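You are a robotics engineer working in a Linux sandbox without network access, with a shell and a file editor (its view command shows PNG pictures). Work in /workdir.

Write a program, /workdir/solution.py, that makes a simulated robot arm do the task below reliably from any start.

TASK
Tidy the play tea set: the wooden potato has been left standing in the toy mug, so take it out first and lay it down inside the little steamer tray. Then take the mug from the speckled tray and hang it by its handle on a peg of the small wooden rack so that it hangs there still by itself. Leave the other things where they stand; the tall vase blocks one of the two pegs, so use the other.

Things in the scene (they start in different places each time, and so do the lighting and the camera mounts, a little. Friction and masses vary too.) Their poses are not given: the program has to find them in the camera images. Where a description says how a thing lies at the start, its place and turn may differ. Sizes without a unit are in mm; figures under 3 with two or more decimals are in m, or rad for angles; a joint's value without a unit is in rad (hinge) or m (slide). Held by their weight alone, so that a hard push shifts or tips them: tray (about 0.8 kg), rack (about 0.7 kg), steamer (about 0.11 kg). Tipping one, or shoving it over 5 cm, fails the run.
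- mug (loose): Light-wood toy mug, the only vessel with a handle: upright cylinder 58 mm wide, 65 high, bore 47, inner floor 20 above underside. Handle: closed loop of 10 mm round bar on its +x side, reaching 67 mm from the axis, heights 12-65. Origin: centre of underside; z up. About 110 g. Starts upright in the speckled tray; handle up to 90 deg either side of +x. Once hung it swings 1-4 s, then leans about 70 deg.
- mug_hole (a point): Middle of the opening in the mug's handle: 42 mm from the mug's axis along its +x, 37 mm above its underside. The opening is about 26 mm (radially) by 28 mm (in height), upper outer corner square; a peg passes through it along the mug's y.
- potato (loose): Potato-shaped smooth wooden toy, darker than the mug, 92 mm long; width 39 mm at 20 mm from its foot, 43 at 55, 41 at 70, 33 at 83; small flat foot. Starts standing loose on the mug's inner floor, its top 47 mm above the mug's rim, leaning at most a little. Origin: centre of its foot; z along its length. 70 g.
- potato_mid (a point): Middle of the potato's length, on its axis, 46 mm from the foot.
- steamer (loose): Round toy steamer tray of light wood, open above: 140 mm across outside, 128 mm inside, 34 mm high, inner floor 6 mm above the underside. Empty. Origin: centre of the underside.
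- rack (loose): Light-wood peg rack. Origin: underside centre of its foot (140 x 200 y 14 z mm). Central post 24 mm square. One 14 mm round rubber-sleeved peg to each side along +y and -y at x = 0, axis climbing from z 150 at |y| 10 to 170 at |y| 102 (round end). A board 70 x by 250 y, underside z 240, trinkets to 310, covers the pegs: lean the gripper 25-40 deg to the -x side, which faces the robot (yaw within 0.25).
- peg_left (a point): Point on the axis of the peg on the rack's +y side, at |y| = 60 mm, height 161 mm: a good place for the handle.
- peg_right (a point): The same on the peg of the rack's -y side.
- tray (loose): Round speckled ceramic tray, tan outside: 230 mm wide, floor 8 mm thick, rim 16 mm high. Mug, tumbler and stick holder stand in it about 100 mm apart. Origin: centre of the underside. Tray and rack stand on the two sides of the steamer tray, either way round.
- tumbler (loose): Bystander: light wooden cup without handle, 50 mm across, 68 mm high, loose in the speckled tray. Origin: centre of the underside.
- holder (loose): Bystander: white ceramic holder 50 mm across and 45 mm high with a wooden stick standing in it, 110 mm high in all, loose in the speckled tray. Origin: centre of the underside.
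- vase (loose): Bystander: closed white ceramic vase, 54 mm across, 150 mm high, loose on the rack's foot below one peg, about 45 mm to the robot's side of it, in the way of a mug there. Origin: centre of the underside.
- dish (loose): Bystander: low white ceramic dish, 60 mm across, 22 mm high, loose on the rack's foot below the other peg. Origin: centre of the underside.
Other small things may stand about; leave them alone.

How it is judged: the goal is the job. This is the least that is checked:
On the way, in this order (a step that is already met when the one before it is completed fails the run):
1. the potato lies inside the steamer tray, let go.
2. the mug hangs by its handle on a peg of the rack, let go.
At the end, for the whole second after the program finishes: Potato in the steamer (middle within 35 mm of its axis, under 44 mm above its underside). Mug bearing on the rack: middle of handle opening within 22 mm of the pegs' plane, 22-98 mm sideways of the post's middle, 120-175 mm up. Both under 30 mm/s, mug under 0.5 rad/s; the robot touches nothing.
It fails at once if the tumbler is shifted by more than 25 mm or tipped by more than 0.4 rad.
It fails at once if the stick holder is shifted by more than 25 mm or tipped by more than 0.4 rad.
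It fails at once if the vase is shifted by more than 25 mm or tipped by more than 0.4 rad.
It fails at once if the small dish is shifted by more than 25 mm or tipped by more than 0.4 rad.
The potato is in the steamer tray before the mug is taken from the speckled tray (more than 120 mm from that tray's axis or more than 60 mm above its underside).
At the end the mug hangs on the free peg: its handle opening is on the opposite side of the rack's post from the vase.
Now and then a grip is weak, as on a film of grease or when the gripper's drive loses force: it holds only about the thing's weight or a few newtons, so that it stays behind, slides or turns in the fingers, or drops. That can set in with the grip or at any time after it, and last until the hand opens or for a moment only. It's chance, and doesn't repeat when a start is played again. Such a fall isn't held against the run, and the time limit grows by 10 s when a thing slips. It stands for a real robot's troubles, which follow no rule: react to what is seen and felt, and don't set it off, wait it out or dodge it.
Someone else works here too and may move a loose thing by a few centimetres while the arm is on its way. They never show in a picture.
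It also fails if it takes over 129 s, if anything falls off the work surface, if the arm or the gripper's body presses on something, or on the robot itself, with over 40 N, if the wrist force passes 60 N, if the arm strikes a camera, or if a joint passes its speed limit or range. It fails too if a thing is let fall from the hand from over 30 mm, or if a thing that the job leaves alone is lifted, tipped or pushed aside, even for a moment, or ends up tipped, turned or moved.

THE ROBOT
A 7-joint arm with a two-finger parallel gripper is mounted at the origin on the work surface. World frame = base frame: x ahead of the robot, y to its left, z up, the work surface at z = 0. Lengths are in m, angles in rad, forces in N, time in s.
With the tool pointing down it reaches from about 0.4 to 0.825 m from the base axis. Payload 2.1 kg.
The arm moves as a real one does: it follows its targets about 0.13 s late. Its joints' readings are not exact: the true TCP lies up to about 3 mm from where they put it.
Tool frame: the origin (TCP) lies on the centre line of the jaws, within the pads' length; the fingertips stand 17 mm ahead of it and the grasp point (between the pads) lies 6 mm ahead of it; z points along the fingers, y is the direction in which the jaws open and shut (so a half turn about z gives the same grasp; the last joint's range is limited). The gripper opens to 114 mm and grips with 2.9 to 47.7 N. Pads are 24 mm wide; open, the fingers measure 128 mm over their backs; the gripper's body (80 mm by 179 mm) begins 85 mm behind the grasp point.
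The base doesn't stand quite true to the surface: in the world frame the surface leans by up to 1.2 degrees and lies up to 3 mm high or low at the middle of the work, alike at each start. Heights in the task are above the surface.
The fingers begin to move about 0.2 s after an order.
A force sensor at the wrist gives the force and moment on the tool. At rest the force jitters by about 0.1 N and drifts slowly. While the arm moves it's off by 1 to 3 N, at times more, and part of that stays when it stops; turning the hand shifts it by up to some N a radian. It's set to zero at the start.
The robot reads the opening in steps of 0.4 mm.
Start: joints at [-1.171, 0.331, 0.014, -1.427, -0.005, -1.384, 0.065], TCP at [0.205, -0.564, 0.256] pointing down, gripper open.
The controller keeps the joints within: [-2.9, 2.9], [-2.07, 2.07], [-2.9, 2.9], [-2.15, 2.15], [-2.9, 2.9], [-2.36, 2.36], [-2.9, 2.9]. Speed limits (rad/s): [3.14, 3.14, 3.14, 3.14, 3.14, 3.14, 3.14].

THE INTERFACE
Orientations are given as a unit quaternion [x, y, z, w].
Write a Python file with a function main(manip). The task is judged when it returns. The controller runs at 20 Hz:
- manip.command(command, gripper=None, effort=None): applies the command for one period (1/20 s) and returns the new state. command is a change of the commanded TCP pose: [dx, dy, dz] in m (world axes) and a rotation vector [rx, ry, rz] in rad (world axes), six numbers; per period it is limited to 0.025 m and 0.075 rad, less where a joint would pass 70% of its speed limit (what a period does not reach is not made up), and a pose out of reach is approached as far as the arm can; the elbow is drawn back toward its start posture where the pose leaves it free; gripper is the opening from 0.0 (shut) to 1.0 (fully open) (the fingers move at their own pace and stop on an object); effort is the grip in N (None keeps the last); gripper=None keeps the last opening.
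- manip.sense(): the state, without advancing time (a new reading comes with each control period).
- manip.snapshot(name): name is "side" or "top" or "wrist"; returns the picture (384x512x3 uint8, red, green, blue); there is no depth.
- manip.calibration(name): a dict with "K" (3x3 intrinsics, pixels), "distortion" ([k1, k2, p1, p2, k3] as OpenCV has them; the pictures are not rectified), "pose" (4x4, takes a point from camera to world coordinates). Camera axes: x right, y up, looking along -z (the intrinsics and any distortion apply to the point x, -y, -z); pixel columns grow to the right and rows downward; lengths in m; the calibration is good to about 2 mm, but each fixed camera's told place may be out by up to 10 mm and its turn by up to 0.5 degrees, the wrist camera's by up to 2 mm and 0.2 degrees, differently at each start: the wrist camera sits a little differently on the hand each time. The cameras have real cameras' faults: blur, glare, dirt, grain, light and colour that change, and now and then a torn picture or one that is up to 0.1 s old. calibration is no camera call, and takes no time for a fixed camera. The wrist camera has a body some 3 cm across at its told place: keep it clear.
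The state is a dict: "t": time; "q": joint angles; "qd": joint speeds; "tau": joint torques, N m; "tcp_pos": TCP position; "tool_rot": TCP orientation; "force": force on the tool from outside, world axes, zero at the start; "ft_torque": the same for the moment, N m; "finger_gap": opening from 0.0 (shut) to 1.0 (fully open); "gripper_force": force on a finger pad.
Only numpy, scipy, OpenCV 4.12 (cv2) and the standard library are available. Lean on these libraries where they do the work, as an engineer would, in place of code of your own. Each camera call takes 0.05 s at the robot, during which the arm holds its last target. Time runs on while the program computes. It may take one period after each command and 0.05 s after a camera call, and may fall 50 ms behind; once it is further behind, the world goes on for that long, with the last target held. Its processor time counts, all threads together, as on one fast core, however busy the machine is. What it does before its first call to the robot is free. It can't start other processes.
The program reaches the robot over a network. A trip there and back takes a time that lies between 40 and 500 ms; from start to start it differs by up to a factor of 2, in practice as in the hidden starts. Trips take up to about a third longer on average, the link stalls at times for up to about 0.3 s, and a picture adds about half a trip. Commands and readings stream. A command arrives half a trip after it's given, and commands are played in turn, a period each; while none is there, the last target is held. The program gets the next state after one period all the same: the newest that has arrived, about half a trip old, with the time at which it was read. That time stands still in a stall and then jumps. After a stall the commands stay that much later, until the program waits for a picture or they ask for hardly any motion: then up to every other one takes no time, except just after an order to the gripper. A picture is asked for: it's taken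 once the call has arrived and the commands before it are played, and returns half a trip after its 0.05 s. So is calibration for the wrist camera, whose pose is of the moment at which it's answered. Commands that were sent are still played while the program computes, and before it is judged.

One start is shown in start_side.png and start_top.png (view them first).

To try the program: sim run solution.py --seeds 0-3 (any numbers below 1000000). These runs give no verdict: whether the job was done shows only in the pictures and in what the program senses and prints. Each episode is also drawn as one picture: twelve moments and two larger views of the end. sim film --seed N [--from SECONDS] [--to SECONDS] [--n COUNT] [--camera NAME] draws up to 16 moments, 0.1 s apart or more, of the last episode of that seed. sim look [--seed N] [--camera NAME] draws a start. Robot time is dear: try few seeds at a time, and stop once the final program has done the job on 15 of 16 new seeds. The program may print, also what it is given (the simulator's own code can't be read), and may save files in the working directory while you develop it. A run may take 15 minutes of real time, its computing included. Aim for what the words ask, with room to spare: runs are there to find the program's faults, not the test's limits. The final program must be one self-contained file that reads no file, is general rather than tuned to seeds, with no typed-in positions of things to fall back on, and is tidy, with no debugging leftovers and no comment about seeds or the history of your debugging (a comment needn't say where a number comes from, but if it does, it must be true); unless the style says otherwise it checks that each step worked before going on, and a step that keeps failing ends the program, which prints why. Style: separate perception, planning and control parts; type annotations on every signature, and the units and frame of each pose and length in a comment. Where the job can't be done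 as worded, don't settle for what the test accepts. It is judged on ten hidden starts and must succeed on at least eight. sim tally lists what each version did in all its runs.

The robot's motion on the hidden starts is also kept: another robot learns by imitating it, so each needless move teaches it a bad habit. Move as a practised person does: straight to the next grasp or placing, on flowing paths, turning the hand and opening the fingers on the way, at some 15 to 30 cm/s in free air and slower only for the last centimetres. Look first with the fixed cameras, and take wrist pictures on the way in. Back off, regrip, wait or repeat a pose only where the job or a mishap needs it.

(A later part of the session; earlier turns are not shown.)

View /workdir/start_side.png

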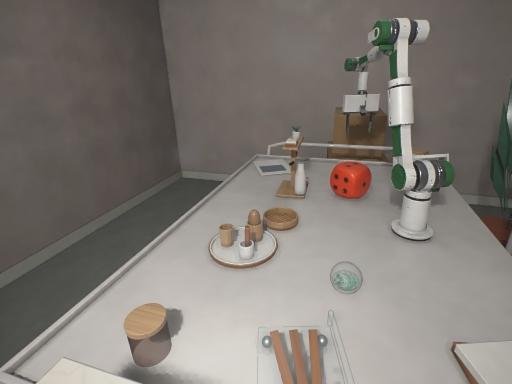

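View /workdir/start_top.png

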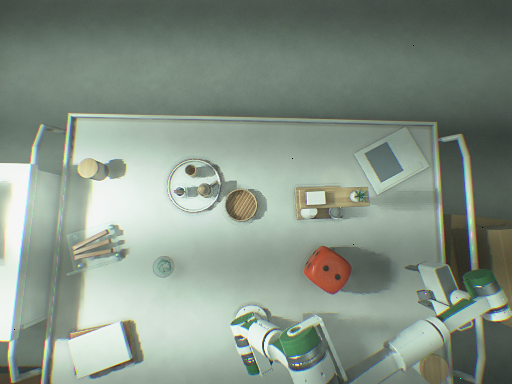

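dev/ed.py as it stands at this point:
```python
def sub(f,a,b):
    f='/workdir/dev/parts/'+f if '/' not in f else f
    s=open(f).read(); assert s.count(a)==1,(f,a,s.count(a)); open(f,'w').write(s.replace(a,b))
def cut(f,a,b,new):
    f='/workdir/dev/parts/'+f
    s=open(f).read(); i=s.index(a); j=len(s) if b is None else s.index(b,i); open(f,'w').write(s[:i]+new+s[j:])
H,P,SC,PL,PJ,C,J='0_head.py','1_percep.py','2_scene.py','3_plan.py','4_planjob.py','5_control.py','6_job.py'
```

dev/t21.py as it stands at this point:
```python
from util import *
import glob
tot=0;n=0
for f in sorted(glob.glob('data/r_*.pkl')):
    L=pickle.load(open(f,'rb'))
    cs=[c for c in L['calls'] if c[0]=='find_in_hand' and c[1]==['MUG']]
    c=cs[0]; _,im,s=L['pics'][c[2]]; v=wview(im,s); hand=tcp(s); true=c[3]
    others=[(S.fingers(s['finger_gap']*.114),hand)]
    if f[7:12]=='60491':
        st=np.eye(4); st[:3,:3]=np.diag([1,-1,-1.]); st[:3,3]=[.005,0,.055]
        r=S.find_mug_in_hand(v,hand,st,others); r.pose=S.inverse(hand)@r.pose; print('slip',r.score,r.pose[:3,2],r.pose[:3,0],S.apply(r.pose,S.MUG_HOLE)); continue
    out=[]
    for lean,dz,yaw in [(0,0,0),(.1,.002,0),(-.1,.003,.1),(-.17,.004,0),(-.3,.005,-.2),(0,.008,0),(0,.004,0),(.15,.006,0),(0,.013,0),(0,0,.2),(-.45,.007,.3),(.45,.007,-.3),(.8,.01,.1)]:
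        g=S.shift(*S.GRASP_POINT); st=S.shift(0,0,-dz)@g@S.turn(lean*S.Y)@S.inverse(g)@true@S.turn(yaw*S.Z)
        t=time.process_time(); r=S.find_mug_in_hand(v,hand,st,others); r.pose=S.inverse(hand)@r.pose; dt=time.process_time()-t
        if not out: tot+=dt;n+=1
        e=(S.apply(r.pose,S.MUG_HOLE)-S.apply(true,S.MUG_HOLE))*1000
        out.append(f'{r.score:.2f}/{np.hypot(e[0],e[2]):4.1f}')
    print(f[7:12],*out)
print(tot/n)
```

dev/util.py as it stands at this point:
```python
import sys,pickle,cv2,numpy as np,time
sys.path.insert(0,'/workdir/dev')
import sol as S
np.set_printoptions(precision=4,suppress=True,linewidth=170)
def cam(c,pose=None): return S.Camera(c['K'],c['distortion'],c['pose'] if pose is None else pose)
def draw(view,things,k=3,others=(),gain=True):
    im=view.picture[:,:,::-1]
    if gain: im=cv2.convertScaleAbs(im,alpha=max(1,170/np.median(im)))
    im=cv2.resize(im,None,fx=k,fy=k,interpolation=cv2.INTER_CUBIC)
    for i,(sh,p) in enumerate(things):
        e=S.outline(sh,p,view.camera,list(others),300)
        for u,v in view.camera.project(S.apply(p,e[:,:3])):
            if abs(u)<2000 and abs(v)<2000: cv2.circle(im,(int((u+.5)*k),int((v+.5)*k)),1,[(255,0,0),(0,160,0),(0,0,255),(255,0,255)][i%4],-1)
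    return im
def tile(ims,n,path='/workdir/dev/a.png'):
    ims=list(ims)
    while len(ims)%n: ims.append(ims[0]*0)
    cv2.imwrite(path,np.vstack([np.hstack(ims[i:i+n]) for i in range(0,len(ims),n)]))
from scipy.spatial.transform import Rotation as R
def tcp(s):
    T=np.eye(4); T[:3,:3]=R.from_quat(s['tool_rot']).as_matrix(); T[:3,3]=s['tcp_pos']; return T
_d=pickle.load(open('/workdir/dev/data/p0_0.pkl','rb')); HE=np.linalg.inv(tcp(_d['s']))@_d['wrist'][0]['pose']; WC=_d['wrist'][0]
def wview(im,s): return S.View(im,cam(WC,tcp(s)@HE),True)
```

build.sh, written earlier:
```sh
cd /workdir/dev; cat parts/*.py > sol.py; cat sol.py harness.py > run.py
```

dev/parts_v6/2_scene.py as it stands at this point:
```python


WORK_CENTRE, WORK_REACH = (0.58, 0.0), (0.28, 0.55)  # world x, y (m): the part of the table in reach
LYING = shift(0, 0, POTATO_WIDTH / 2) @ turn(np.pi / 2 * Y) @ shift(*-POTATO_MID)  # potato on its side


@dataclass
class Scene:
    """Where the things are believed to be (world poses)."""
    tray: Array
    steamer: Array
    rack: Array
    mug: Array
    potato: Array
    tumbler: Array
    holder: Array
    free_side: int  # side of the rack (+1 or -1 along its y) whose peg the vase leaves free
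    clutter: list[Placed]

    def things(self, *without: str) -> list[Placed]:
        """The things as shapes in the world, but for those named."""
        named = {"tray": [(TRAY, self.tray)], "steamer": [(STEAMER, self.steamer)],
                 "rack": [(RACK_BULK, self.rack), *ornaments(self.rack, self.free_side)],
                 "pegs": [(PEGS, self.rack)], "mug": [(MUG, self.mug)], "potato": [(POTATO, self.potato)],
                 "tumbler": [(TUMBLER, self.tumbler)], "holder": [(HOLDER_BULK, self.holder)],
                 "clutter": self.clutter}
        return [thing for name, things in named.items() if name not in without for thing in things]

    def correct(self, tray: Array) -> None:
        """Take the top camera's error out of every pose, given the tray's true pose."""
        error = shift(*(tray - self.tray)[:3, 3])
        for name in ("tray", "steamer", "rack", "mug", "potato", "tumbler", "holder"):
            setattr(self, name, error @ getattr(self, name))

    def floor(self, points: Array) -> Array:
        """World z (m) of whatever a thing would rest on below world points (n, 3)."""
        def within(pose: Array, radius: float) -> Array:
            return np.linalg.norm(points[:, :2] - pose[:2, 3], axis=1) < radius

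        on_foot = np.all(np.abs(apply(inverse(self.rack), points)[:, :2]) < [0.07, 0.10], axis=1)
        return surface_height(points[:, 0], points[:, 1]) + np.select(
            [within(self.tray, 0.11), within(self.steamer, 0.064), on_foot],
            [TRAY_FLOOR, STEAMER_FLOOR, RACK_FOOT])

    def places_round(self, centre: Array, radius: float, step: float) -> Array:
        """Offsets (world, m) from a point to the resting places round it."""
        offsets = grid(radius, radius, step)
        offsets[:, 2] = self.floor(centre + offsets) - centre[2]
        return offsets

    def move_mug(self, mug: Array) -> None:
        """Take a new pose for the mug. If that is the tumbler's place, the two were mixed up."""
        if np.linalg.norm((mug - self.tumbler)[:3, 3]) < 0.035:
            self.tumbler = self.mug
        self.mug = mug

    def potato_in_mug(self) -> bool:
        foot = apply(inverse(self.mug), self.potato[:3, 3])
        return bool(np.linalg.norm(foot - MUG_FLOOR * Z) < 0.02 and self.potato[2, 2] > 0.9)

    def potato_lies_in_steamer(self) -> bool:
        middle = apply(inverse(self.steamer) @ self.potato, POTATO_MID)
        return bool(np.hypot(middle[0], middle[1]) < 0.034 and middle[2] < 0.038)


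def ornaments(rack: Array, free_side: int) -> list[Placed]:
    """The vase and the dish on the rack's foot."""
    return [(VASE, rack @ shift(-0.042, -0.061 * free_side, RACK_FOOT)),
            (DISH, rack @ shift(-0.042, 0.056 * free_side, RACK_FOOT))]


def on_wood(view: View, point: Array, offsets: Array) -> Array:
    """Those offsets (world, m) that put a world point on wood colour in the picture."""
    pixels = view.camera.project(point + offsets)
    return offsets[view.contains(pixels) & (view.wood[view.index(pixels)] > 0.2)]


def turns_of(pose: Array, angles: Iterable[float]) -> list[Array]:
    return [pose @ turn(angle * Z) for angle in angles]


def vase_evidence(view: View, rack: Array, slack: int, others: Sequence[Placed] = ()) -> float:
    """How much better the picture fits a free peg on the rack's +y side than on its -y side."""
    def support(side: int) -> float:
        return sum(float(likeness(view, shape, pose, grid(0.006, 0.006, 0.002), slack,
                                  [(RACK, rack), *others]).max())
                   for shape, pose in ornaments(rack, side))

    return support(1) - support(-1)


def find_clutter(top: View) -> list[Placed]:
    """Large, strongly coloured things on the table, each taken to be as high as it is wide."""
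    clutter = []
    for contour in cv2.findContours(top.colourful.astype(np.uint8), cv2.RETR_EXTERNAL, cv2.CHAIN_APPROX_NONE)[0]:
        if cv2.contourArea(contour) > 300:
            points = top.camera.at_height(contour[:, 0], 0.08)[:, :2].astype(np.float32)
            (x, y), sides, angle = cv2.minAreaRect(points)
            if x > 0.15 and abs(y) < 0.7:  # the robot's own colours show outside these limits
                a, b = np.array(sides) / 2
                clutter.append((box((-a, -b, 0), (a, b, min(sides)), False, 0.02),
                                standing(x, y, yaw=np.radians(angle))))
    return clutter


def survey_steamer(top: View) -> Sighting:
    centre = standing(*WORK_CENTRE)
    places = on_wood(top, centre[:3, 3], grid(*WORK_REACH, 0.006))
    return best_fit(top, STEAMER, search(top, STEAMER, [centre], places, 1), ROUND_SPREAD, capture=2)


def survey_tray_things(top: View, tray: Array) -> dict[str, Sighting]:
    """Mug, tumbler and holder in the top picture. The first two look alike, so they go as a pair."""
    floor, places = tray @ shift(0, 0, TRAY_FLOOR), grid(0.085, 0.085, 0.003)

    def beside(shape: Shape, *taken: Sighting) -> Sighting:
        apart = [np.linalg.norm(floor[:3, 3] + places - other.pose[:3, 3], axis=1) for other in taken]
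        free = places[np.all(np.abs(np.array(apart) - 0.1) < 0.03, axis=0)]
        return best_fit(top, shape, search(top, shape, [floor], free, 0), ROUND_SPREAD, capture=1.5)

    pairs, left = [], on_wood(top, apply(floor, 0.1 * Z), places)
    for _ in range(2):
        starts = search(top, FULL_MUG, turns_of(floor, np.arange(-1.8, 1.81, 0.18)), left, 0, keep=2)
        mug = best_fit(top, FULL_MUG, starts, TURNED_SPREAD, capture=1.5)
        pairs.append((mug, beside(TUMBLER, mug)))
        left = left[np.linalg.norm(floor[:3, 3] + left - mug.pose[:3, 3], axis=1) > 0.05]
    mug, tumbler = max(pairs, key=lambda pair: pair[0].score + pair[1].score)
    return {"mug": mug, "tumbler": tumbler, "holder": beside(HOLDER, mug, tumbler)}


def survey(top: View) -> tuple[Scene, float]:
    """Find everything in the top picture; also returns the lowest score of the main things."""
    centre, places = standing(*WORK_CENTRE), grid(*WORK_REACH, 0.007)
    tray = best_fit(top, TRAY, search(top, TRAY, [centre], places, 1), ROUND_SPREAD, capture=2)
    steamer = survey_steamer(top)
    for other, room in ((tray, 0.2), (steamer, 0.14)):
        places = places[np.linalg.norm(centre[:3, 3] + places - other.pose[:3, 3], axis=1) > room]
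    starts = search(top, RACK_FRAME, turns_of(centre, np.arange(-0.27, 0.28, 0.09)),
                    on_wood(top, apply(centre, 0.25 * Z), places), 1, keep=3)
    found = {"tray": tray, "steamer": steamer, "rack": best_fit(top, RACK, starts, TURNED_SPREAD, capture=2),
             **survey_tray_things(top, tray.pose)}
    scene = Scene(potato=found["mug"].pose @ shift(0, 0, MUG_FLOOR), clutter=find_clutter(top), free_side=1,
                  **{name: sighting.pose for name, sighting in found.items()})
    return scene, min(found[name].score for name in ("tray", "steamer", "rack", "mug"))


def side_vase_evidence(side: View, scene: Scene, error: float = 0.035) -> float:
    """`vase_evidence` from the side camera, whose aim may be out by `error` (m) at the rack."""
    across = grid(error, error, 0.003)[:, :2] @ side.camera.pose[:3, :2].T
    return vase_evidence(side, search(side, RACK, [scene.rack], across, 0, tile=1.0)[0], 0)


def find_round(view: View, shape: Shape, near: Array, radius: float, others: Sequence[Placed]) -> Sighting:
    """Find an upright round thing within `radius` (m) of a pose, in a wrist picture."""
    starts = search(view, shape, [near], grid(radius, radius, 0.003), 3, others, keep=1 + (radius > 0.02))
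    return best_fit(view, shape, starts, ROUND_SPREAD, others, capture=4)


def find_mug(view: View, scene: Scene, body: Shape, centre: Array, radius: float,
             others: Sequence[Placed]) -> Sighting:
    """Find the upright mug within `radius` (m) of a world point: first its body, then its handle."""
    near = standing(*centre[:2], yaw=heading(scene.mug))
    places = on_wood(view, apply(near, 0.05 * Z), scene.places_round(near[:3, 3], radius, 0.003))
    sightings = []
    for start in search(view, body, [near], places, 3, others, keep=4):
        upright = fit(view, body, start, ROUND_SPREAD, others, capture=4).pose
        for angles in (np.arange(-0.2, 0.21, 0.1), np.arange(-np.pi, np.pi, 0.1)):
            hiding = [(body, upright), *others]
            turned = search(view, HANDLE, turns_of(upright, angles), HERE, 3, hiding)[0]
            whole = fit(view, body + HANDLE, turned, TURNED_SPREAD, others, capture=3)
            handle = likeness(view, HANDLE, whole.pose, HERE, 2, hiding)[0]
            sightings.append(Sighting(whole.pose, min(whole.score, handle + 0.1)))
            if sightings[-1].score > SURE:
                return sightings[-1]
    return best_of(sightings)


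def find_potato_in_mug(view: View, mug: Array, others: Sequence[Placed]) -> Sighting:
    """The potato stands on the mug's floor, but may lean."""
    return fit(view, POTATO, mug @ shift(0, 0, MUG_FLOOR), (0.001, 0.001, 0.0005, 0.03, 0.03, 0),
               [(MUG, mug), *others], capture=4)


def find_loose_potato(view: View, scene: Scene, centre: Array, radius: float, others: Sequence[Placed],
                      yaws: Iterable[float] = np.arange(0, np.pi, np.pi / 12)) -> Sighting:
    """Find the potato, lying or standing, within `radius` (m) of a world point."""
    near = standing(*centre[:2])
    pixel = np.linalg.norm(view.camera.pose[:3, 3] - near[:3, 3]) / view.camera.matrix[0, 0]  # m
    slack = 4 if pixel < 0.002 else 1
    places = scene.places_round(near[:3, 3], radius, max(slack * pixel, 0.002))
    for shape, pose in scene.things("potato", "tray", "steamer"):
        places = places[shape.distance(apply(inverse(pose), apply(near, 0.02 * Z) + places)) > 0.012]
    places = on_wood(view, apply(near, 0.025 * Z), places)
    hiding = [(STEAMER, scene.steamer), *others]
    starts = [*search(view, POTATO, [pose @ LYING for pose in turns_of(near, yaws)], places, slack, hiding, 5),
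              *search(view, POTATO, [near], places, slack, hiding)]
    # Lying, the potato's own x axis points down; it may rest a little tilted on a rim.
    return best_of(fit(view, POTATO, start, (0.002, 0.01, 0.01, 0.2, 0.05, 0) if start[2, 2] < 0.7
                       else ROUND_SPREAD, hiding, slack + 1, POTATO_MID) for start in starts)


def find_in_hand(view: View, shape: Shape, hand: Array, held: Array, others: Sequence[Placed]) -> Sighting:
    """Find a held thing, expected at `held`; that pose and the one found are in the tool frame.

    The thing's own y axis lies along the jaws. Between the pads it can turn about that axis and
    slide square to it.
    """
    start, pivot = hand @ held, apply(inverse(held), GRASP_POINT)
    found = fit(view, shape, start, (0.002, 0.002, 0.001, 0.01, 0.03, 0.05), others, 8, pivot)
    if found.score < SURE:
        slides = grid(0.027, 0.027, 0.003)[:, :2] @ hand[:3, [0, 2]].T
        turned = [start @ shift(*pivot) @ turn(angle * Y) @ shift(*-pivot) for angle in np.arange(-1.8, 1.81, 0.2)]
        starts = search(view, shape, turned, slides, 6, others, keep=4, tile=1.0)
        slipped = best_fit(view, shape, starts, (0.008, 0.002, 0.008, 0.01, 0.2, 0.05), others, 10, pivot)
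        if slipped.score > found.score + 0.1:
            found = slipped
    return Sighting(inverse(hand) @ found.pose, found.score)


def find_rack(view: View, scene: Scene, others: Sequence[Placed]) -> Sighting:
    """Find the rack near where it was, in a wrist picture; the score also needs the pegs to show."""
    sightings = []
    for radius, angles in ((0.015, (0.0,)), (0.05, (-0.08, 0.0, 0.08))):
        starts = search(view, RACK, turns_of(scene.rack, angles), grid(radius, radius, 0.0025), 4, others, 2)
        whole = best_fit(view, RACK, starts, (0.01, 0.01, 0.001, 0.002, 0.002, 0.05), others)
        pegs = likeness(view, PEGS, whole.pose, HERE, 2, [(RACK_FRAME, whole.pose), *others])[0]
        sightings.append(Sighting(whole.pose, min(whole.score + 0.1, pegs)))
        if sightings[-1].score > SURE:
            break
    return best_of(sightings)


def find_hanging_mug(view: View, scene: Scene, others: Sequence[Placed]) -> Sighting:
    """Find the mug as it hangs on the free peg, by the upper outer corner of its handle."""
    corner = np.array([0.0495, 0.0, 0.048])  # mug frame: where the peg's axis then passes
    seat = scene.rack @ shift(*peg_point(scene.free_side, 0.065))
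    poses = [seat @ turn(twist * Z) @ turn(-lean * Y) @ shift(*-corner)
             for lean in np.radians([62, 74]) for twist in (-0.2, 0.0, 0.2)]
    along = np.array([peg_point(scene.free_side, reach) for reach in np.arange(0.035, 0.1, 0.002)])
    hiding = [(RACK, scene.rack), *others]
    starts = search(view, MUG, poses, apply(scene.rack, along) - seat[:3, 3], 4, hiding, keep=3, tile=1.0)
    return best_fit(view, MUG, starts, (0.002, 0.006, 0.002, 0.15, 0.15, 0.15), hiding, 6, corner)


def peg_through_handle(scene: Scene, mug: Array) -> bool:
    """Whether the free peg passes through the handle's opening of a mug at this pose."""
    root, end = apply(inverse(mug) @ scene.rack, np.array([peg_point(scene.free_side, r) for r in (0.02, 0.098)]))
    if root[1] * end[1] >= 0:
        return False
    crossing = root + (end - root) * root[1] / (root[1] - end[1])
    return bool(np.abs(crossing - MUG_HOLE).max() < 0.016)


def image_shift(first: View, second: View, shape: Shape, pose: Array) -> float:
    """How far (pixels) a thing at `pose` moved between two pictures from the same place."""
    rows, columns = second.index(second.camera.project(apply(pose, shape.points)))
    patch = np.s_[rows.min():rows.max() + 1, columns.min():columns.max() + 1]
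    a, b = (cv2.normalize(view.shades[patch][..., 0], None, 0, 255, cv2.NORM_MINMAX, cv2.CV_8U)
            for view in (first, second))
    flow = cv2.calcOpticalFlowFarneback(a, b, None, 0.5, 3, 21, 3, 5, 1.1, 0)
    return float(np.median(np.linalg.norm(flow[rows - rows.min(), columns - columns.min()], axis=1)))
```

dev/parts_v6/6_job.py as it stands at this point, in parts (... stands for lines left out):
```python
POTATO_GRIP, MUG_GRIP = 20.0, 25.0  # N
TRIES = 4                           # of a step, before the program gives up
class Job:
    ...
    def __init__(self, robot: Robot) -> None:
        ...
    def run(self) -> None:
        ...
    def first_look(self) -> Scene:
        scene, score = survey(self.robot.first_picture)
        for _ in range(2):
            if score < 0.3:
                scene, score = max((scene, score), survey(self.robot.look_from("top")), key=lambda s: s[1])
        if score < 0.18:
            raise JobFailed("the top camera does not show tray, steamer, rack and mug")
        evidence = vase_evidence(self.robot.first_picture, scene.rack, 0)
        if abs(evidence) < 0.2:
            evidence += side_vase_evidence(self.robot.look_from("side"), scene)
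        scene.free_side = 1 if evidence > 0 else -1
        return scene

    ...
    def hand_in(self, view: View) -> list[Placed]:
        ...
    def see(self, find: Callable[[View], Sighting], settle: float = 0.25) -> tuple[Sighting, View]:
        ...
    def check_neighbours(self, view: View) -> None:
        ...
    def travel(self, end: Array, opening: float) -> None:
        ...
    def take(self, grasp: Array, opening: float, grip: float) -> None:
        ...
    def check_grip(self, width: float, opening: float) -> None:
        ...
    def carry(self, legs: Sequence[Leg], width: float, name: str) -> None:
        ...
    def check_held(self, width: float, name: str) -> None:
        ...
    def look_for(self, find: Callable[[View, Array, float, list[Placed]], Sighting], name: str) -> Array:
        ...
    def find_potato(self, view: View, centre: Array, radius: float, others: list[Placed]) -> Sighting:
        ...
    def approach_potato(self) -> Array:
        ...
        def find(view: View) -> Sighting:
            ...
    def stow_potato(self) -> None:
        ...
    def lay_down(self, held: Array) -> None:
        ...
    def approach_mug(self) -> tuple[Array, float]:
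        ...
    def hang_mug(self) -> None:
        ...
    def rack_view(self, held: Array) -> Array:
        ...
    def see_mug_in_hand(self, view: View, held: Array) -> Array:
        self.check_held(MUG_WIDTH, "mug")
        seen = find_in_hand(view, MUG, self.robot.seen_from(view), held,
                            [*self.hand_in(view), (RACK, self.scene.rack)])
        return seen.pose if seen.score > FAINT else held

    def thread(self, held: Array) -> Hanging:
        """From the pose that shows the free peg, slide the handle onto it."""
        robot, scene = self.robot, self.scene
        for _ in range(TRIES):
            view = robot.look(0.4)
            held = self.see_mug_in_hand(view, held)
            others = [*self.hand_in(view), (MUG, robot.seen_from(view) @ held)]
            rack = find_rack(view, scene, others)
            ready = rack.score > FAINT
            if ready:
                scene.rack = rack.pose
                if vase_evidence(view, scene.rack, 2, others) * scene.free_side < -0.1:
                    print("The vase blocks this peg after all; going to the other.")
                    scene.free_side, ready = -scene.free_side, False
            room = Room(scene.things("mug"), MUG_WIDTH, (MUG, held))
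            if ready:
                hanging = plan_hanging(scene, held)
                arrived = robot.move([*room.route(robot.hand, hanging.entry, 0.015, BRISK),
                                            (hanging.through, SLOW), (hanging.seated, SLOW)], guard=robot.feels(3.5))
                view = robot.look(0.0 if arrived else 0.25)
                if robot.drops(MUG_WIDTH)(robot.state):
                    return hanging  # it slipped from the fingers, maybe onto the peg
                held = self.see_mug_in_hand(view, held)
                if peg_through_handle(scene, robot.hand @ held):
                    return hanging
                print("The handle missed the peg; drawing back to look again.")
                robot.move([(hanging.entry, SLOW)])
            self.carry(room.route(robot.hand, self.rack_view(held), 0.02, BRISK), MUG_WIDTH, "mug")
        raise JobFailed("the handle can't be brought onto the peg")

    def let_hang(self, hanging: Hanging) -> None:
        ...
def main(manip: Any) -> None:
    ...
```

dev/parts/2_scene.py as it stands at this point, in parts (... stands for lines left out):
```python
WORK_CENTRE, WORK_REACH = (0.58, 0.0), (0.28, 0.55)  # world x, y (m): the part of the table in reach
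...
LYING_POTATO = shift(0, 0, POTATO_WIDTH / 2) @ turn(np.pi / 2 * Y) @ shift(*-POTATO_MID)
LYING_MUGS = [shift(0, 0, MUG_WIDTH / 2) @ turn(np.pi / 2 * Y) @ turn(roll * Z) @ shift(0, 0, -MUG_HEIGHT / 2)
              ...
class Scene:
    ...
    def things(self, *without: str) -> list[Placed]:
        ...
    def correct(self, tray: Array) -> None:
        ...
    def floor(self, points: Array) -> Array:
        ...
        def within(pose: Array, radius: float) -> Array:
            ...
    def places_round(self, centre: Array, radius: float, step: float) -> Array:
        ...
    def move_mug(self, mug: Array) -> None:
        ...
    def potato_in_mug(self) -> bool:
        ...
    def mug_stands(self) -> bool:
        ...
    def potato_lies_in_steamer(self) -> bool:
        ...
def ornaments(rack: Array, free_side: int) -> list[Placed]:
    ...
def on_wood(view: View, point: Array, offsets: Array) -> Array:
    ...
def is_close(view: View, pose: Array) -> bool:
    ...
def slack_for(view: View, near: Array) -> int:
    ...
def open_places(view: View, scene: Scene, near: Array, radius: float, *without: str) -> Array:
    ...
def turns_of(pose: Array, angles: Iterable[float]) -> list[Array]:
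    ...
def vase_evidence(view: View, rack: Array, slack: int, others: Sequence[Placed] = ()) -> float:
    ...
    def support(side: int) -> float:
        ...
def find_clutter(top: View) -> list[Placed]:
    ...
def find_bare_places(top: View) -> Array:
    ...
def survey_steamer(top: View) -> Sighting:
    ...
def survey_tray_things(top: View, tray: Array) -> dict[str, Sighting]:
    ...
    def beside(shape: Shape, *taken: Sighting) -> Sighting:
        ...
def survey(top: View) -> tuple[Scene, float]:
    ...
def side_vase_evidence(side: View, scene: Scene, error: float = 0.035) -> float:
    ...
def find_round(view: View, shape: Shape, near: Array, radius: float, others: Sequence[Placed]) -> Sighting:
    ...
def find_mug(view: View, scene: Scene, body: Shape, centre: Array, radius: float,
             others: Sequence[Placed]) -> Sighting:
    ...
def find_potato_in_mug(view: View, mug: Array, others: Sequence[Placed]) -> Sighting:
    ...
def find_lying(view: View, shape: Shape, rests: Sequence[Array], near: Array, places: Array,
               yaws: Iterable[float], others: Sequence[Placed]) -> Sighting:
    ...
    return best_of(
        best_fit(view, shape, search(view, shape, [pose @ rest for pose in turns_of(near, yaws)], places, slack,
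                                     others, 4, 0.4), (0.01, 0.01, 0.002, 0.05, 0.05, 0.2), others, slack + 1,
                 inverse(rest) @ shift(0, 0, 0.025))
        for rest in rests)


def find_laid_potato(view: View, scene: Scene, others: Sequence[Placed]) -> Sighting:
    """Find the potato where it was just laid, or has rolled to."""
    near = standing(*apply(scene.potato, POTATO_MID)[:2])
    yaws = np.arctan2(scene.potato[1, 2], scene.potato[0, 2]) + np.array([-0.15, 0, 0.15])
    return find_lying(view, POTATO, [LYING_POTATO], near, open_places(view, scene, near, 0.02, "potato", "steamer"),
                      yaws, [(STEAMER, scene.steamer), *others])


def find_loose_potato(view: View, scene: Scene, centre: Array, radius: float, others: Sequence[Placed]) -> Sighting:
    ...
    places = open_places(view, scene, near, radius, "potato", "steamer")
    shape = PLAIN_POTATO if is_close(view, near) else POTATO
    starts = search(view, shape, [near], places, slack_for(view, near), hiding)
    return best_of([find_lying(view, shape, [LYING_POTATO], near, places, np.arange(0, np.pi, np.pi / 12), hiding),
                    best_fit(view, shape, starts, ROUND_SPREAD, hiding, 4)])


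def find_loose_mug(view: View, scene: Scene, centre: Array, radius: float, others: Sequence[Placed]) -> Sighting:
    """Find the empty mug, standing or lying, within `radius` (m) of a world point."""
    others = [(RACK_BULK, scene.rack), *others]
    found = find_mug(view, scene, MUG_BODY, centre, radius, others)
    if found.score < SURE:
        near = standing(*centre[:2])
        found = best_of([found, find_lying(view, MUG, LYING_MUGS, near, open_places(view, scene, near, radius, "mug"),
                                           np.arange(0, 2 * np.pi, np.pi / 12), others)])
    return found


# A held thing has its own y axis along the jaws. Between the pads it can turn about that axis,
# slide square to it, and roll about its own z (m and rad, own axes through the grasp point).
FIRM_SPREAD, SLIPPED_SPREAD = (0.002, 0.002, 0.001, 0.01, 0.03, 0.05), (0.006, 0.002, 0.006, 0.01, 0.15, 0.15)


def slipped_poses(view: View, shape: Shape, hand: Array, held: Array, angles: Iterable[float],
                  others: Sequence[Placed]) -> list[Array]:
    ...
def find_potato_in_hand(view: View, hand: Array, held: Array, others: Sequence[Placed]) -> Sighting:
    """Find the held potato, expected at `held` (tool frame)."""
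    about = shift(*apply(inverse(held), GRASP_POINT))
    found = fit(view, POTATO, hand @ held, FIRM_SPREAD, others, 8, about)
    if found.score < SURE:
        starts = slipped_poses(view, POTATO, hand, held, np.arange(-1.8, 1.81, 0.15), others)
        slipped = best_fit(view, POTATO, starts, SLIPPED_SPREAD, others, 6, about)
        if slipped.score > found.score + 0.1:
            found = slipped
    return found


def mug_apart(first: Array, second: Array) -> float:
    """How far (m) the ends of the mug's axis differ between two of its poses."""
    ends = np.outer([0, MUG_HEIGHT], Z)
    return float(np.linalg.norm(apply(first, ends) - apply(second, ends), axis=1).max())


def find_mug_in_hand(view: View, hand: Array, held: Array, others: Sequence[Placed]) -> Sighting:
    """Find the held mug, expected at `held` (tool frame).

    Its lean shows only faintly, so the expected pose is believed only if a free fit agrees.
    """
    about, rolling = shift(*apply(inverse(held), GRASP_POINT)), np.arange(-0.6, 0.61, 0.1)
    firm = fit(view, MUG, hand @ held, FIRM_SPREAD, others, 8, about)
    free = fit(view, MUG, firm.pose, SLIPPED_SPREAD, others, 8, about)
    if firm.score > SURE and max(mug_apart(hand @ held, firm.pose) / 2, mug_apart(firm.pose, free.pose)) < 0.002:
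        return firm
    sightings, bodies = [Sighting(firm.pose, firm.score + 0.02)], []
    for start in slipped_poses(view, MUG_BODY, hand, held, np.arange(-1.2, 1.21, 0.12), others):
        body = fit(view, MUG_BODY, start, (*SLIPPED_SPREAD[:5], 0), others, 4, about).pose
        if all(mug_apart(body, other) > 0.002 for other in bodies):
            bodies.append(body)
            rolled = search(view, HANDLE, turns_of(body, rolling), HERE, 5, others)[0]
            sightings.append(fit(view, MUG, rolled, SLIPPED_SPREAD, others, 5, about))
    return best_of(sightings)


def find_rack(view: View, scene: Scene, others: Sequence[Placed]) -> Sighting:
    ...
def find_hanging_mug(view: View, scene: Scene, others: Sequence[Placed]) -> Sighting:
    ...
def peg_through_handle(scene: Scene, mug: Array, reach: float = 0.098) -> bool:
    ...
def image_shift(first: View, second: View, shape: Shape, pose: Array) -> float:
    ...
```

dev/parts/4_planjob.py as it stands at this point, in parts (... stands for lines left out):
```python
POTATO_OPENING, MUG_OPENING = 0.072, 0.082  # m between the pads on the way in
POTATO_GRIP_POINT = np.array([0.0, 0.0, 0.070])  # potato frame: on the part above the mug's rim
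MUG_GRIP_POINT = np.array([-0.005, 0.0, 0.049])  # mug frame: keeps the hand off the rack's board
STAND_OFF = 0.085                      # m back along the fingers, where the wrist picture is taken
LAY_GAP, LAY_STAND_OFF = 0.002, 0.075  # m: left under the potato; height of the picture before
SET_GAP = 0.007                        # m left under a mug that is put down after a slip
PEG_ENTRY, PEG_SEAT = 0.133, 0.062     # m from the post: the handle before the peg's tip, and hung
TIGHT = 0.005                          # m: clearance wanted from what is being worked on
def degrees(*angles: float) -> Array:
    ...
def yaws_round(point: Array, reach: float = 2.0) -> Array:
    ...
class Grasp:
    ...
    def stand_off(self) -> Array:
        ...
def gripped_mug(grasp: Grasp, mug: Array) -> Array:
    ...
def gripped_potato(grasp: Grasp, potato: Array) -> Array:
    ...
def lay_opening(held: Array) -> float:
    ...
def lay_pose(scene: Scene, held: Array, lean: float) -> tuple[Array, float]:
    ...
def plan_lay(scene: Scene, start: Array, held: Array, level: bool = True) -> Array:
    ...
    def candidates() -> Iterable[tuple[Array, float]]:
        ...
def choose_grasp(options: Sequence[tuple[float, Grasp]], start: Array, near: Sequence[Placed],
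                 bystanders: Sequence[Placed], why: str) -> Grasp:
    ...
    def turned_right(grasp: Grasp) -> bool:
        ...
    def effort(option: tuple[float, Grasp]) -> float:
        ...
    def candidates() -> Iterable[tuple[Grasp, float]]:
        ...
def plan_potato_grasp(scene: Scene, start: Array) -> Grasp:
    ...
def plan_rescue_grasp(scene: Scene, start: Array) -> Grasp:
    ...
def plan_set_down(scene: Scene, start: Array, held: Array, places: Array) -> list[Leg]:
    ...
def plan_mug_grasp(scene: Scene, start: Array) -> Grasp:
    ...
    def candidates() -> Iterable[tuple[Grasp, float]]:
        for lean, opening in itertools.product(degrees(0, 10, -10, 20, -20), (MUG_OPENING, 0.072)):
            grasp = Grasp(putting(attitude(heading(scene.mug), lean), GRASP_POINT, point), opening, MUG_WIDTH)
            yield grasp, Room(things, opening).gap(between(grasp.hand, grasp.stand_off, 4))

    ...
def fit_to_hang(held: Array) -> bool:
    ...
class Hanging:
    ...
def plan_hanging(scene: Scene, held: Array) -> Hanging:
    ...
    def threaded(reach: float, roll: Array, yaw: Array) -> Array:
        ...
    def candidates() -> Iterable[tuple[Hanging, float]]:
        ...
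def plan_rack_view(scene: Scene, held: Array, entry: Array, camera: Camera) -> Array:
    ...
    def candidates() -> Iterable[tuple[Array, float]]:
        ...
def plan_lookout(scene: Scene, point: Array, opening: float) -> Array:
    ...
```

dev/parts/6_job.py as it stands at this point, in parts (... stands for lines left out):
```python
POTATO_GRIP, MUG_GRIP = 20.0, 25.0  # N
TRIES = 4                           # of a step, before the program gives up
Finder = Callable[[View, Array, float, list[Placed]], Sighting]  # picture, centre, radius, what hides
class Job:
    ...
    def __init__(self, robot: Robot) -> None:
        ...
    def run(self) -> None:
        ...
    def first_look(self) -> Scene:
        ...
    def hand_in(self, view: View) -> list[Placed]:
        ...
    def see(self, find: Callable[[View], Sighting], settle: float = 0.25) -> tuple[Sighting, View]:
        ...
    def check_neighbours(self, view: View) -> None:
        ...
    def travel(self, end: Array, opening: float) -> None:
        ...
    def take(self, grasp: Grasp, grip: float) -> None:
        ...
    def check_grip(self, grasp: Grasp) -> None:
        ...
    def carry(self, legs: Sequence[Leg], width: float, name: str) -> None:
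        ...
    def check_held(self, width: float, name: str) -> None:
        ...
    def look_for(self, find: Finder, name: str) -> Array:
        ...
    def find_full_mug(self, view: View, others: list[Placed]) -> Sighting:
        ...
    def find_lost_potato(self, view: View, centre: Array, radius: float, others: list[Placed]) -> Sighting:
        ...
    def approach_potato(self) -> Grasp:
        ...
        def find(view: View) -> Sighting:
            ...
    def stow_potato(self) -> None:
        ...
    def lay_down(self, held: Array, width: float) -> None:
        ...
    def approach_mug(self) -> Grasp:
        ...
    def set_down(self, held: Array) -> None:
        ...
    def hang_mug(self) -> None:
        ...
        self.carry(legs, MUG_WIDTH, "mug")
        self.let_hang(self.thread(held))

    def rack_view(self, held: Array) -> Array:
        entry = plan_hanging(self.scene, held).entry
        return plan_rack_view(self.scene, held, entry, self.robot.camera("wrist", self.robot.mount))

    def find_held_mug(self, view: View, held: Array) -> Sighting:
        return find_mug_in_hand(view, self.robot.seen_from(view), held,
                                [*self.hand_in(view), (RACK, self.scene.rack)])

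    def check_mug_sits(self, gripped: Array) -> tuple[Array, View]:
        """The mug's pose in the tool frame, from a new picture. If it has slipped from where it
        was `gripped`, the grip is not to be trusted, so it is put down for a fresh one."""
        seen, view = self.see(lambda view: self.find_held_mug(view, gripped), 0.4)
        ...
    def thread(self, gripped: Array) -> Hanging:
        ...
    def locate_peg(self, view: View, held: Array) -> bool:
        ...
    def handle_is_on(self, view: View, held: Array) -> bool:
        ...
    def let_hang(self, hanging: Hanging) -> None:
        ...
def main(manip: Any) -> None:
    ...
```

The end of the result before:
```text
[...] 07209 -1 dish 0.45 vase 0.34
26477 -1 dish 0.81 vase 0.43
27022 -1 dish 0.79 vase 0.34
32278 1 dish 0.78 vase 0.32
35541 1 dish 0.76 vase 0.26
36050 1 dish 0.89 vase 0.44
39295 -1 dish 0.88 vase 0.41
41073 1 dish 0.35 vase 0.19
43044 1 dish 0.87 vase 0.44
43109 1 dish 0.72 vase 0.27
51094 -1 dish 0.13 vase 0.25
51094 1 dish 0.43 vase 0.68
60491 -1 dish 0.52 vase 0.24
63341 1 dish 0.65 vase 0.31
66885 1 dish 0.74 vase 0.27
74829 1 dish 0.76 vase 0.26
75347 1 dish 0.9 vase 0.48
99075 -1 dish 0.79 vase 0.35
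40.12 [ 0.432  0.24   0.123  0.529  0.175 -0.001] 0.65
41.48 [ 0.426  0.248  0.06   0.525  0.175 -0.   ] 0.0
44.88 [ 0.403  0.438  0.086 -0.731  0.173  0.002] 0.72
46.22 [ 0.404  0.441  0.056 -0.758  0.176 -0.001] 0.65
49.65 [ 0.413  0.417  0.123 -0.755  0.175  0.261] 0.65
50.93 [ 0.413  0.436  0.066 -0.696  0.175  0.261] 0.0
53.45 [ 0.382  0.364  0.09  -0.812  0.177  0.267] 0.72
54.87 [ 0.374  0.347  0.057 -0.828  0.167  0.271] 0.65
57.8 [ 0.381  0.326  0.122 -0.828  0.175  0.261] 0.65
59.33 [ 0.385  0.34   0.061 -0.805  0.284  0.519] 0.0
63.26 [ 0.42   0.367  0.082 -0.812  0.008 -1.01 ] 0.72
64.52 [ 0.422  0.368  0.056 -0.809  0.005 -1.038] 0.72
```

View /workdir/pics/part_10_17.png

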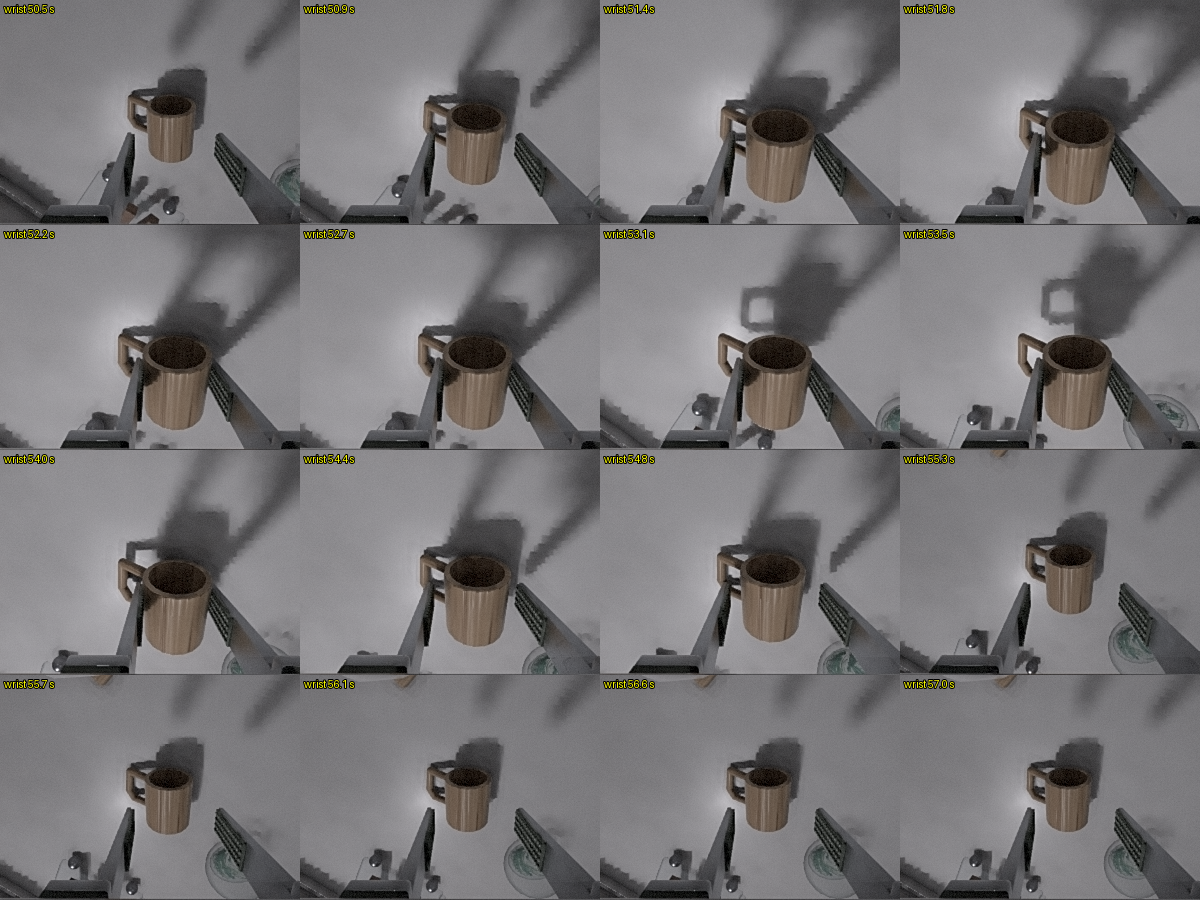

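```bash
cd /workdir/dev; python3 - <<'E'
from ed import *
cut(SC,"def vase_evidence","def find_clutter",'''def ornament_scores(view: View, rack: Array, free_side: int, slack: int, others: Sequence[Placed]) -> list[float]:
    """How well a picture shows the vase and the dish, if the peg on that side is the free one."""
    return [float(likeness(view, shape, pose, grid(0.006, 0.006, 0.002), slack, [(RACK, rack), *others]).max())
            for shape, pose in ornaments(rack, free_side)]


def vase_evidence(view: View, rack: Array) -> float:
    """How much better a fixed camera's picture fits a free peg on the rack's +y side than on its -y side."""
    return sum(ornament_scores(view, rack, 1, 0, [])) - sum(ornament_scores(view, rack, -1, 0, []))


def vase_blocks(view: View, scene: Scene, others: Sequence[Placed]) -> bool:
    """Whether a wrist picture shows the vase, not the dish, under the peg that is taken to be free."""
    dish = ornament_scores(view, scene.rack, scene.free_side, 2, others)[1]
    vase = ornament_scores(view, scene.rack, -scene.free_side, 2, others)[0]
    return vase > max(dish + 0.1, SURE)


''')
sub(SC,"0, tile=1.0)[0], 0)","0, tile=1.0)[0])")
sub(J,"vase_evidence(self.robot.first_picture, scene.rack, 0)","vase_evidence(self.robot.first_picture, scene.rack)")
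sub(J,"if vase_evidence(view, scene.rack, 2, others) * scene.free_side < -0.1:","if vase_blocks(view, scene, others):")
cut(SC,"def find_loose_mug","# A held thing",'''def fit_mug_freely(view: View, starts: Iterable[Array], spread: Sequence[float], about: Array, rolls: Array,
                   others: Sequence[Placed]) -> Sighting:
    """Fit the mug's body from each start, then its handle at the likeliest of some `rolls` (rad)."""
    sightings, bodies = [], []
    for start in starts:
        body = fit(view, MUG_BODY, start, (*spread[:5], 0), others, 4, about).pose
        if all(mug_apart(body, other) > 0.002 for other in bodies):
            bodies.append(body)
            rolled = search(view, HANDLE, turns_of(body, rolls), HERE, 5, [(MUG_BODY, body), *others])[0]
            sightings.append(fit(view, MUG, rolled, spread, others, 5, about))
    return best_of(sightings)


def find_propped_mug(view: View, upright: Array, others: Sequence[Placed]) -> Sighting:
    """Find the mug tilted against something, its rim about where it would show at an upright pose."""
    rim = shift(0, 0, MUG_HEIGHT)
    tilted = [upright @ rim @ turn(tilt * np.array([np.cos(way), np.sin(way), 0])) @ inverse(rim)
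              for tilt in (0.25, 0.55) for way in np.arange(0, 2 * np.pi, np.pi / 4)]
    sight = unit((view.camera.pose - upright @ rim)[:3, 3])
    offsets = np.vstack([grid(0.015, 0.015, 0.002) + nearer * sight for nearer in np.arange(0, 0.041, 0.008)])
    return fit_mug_freely(view, search(view, MUG_BODY, tilted, offsets, 3, others, 5, 1.0),
                          (0.006, 0.006, 0.006, 0.15, 0.15, 0.15), rim, np.arange(-np.pi, np.pi, 0.15), others)


def find_loose_mug(view: View, scene: Scene, centre: Array, radius: float, others: Sequence[Placed]) -> Sighting:
    """Find the empty mug within `radius` (m) of a world point: standing, propped up or lying."""
    near, others = standing(*centre[:2]), [(RACK_BULK, scene.rack), *others]
    found = find_mug(view, scene, MUG_BODY, centre, radius, others)
    if 0.15 < found.score < SURE and is_close(view, near):
        propped = find_propped_mug(view, found.pose, others)
        if propped.score > max(found.score + 0.1, SURE):
            found = propped
    if found.score < SURE:
        found = best_of([found, find_lying(view, MUG, LYING_MUGS, near, open_places(view, scene, near, radius, "mug"),
                                           np.arange(0, 2 * np.pi, np.pi / 9), others)])
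    return found


''')
s=open('parts/'+SC).read(); i=s.index("def mug_apart"); j=s.index("def find_mug_in_hand"); blk=s[i:j]; s=s[:i]+s[j:]; k=s.index("def fit_mug_freely"); s=s[:k]+blk+s[k:]; open('parts/'+SC,'w').write(s)
sub(SC,"    about, rolling = shift(*apply(inverse(held), GRASP_POINT)), np.arange(-0.6, 0.61, 0.1)\n    firm","    about = shift(*apply(inverse(held), GRASP_POINT))\n    firm")
cut(SC,"    sightings, bodies = [Sighting(firm.pose","def find_rack",'''    starts = slipped_poses(view, MUG_BODY, hand, held, np.arange(-1.2, 1.21, 0.12), others)
    slipped = fit_mug_freely(view, starts, SLIPPED_SPREAD, about, np.arange(-0.6, 0.61, 0.1), others)
    return slipped if slipped.score > firm.score + 0.02 else firm


''')
sub(PJ,'''            grasp = Grasp(putting(attitude(heading(scene.mug), lean), GRASP_POINT, point), opening, MUG_WIDTH)''','''            grasp = Grasp(putting(scene.mug @ attitude(0.0, lean), GRASP_POINT, point), opening, MUG_WIDTH)''')
sub(J,'''    def find_held_mug(self, view: View, held: Array) -> Sighting:
''','''    def find_held_mug(self, view: View, held: Array) -> Sighting:
        self.check_held(MUG_WIDTH, "mug")
''')
sub(J,'''0.4)
        self.check_held(MUG_WIDTH, "mug")
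''','''0.4)
''')
E
sh build.sh; python3 t21.py | tail -20 | cut -c1-150; python3 - <<'E'
from util import *
L=pickle.load(open('data/r_98879.pkl','rb')); sc=S.Scene(**L['scene']); sc.correct([c for c in L['calls'] if c[1]==['TRAY']][0][3]); sc.steamer=[c for c in L['calls'] if c[1]==['STEAMER']][-1][3]; sc.potato=[c for c in L['calls'] if c[0]=='find_laid_potato'][0][3]
ims=[]
for i in (10,11,14):
    n,im,s=L['pics'][i]; v=wview(im,s); t=time.process_time()
    r=S.find_loose_mug(v,sc,np.array([.473,-.102,0]),.06,[(S.fingers(.082),tcp(s))]); print(i,round(r.score,2),r.pose[:3,3],r.pose[:3,2],round(time.process_time()-t,1)); ims.append(draw(v,[(S.MUG,r.pose)],1.3))
    m=sc.mug; sc.mug=r.pose
    try: G=S.plan_mug_grasp(sc,tcp(s)); print(S.row_of(G.hand),S.fit_to_hang(S.gripped_mug(G,sc.mug)))
    except S.JobFailed as e: print(e)
    sc.mug=m
tile(ims,3)
E
```

View /workdir/dev/a.png

```text
07209 0.61/ 0.5 0.59/ 1.1 0.61/ 0.3 0.61/ 0.7 0.61/ 0.8 0.60/ 0.8 0.61/ 1.0 0.60/ 0.6 0.60/ 0.8 0.49/ 1.1 0.61/ 0.6 0.61/ 0.8 0.61/ 0.8
26477 0.55/ 0.4 0.55/ 0.4 0.55/ 0.7 0.55/ 0.4 0.55/ 0.2 0.55/ 0.4 0.56/ 1.7 0.55/ 0.3 0.55/ 0.4 0.55/ 0.4 0.55/ 0.4 0.55/ 0.4 0.55/ 0.2
27022 0.45/ 0.0 0.45/ 0.2 0.46/ 0.8 0.46/ 0.2 0.46/ 0.3 0.46/ 0.0 0.45/ 1.7 0.45/ 0.3 0.46/ 0.2 0.46/ 0.1 0.46/ 0.2 0.45/ 0.1 0.45/ 0.2
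10 0.57 [ 0.4937 -0.1054  0.0279] [-0.3285  0.1009  0.9391] 2.9
[ 0.472  -0.0996  0.0781 -0.1114 -0.0678 -0.17  ] True
11 0.55 [ 0.494  -0.1052  0.0281] [-0.3291  0.1013  0.9388] 2.9
[ 0.4722 -0.0993  0.0783 -0.1117 -0.068  -0.1707] True
14 0.28 [ 0.4857 -0.0742  0.0301] [-0.202  -0.9792  0.0202] 3.0
no room to grasp the mug
Traceback (most recent call last):
  File "/workdir/dev/t21.py", line 7, in <module>
    c=cs[0]; _,im,s=L['pics'][c[2]]; v=wview(im,s); hand=tcp(s); true=c[3]
      ~~^^^
IndexError: list index out of range
```

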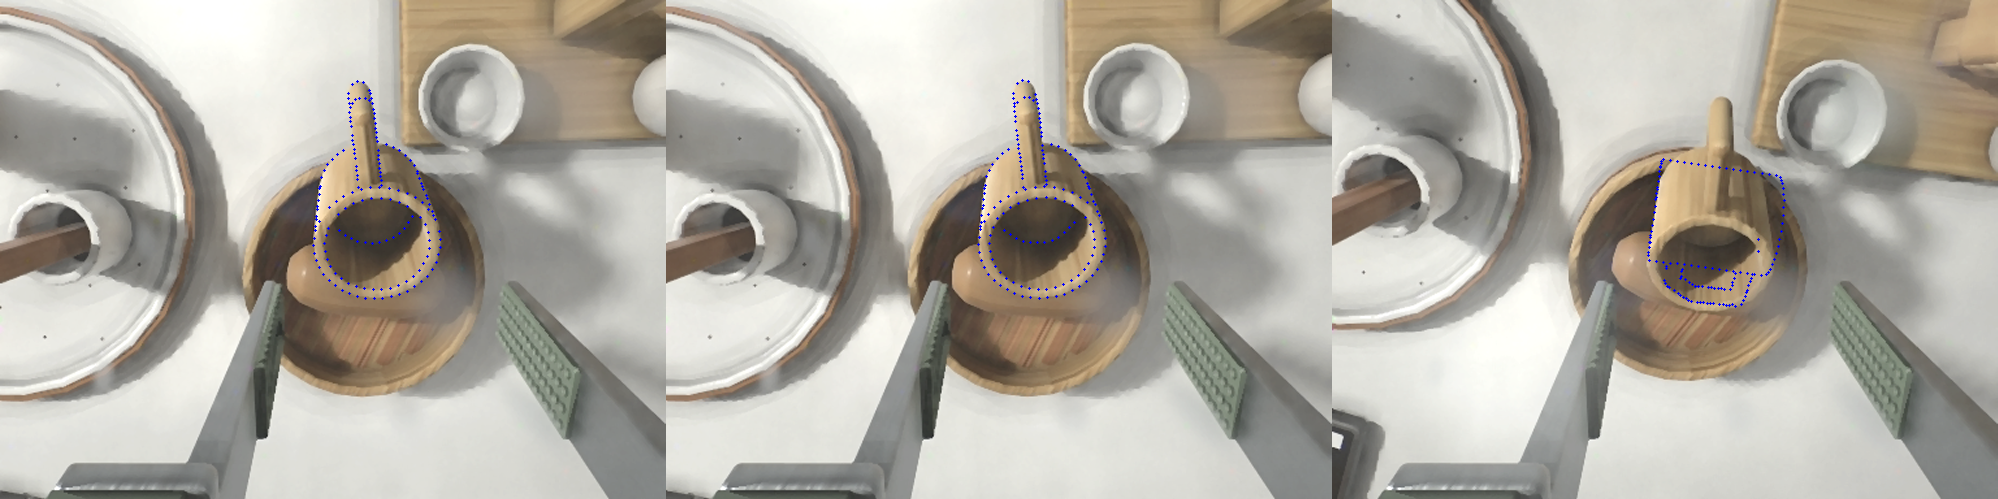

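```bash
cd /workdir/dev; python3 - <<'E'
from ed import *
cut(SC,'''    found = find_mug(view, scene, MUG_BODY, centre, radius, others)
''',"# A held thing",'''    close = is_close(view, near)
    if close and scene.mug[2, 2] < 0.99:  # it was last seen tilted or lying, and may be so still
        found = fit(view, MUG, scene.mug, (0.006, 0.006, 0.006, 0.1, 0.1, 0.1), others, 10, shift(0, 0, 0.04))
        if found.score > SURE + 0.05:
            return found
    found = find_mug(view, scene, MUG_BODY, centre, radius, others)
    if close and 0.15 < found.score < SURE:
        propped = find_propped_mug(view, found.pose, others)
        if propped.score > max(found.score + 0.1, SURE):
            return propped
    if found.score < SURE:
        lying = find_lying(view, MUG, LYING_MUGS, near, open_places(view, scene, near, radius, "mug"),
                           np.arange(0, 2 * np.pi, np.pi / 9), others)
        if lying.score > max(found.score, SURE if close else FAINT):
            return lying
    return found


''')
E
sh build.sh; cd ..; echo "[(1,16,22,'weak'),(2,20,30,'weak')]" > dev/fault.txt; sim run dev/run.py --seeds 19;  sim tally | tail -2
```

```text
seed 19: ran (46.7 s, 3.47 s of it while the program computed)
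  peaks (forces smoothed over 0.04 s; joint_speed as a share of its limit): {'wrist_N': 4.62, 'joint_speed': 0.63}
  printed:
      survey 0.54 side 1 steamer=[560. -99.]/0.00 mug=[580. 169.]/-0.14 rack=[ 492. -299.]/-0.21 cpu=1.91
        0.0 vase_evidence -0.24
        5.4 roundTRAY #1 s=0.71 p=[604 117  -1] h=0.00
        5.4 mugFULL_MUG_BODY #1 s=0.65 p=[572 167   7] h=-0.11
        5.4 potato_in_mug #1 s=0.66 p=[572 167  27] h=-0.11
            lay [-33.   0.  40.] cpu=0.02
            grip 41.9 19.9 off [0.2 0.1 0.4]
       FAULT weak
       11.3 roundSTEAMER #2 s=0.62 p=[ 555 -104   -5] h=0.00
       11.3 potato_in_hand s=0.46 apart=4.1 z=[ 0.71  0.   -0.71] cpu=0.0
            lay [-33.   0.  45.] cpu=0.00
       13.9 laid_potato #3 s=0.57 p=[508 -72  19] h=-0.42 z=[ 0.84 -0.54  0.06]
       16.5 loose_mug #4 s=0.67 p=[573 167   7] h=-0.08
            hang [ -8. -32.] cpu=0.02
            grip 58.6 25.0 off [-1.2 -0.6 -0.3]
       FAULT weak
       23.9 mug_in_hand s=0.65 apart=5.3 z=[ 0.05 -0.   -1.  ] cpu=0.8
       23.9 plan_set_down cpu=0.64
    Try 1 to hang the mug: the mug slipped in the fingers and was put down.
       30.7 loose_mug #6 s=0.65 p=[ 633 -387   -9] h=-0.58
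            hang [ -8. -32.] cpu=0.02
            grip 58.6 25.0 off [-0.1 -0.1 -0.3]
       36.4 mug_in_hand s=0.62 apart=2.7 z=[ 0.01  0.   -1.  ] cpu=0.1
       36.4 rack #7 s=0.65 p=[ 482 -307   -7] h=-0.21
            hang [ -8. -36.] cpu=0.03
       39.9 mug_in_hand s=0.69 apart=0.2 z=[ 0.01 -0.   -1.  ] cpu=0.1
       39.9 rack #8 s=0.64 p=[ 481 -310   -8] h=-0.21
       41.8 hanging_mug #9 s=0.64 p=[ 490 -374   87] h=-0.35 z=[-0.83  0.31  0.47]
       41.8 hanging_mug #10 s=0.63 p=[ 490 -375   87] h=-0.36 z=[-0.82  0.34  0.45]
       41.8 image_shift 0.50
    The potato lies in the steamer and the mug hangs still on the free peg.
    log 38598
seed 19 drawn, picture: /workdir/pics/film_29_19.png
1 run
version 13, dev/run.py: 1 runs, on seeds 19; peak wrist force 5 N, highest fall 1 mm, largest shift of a thing to be left alone 0 mm
The program as it stands hasn't run.
```

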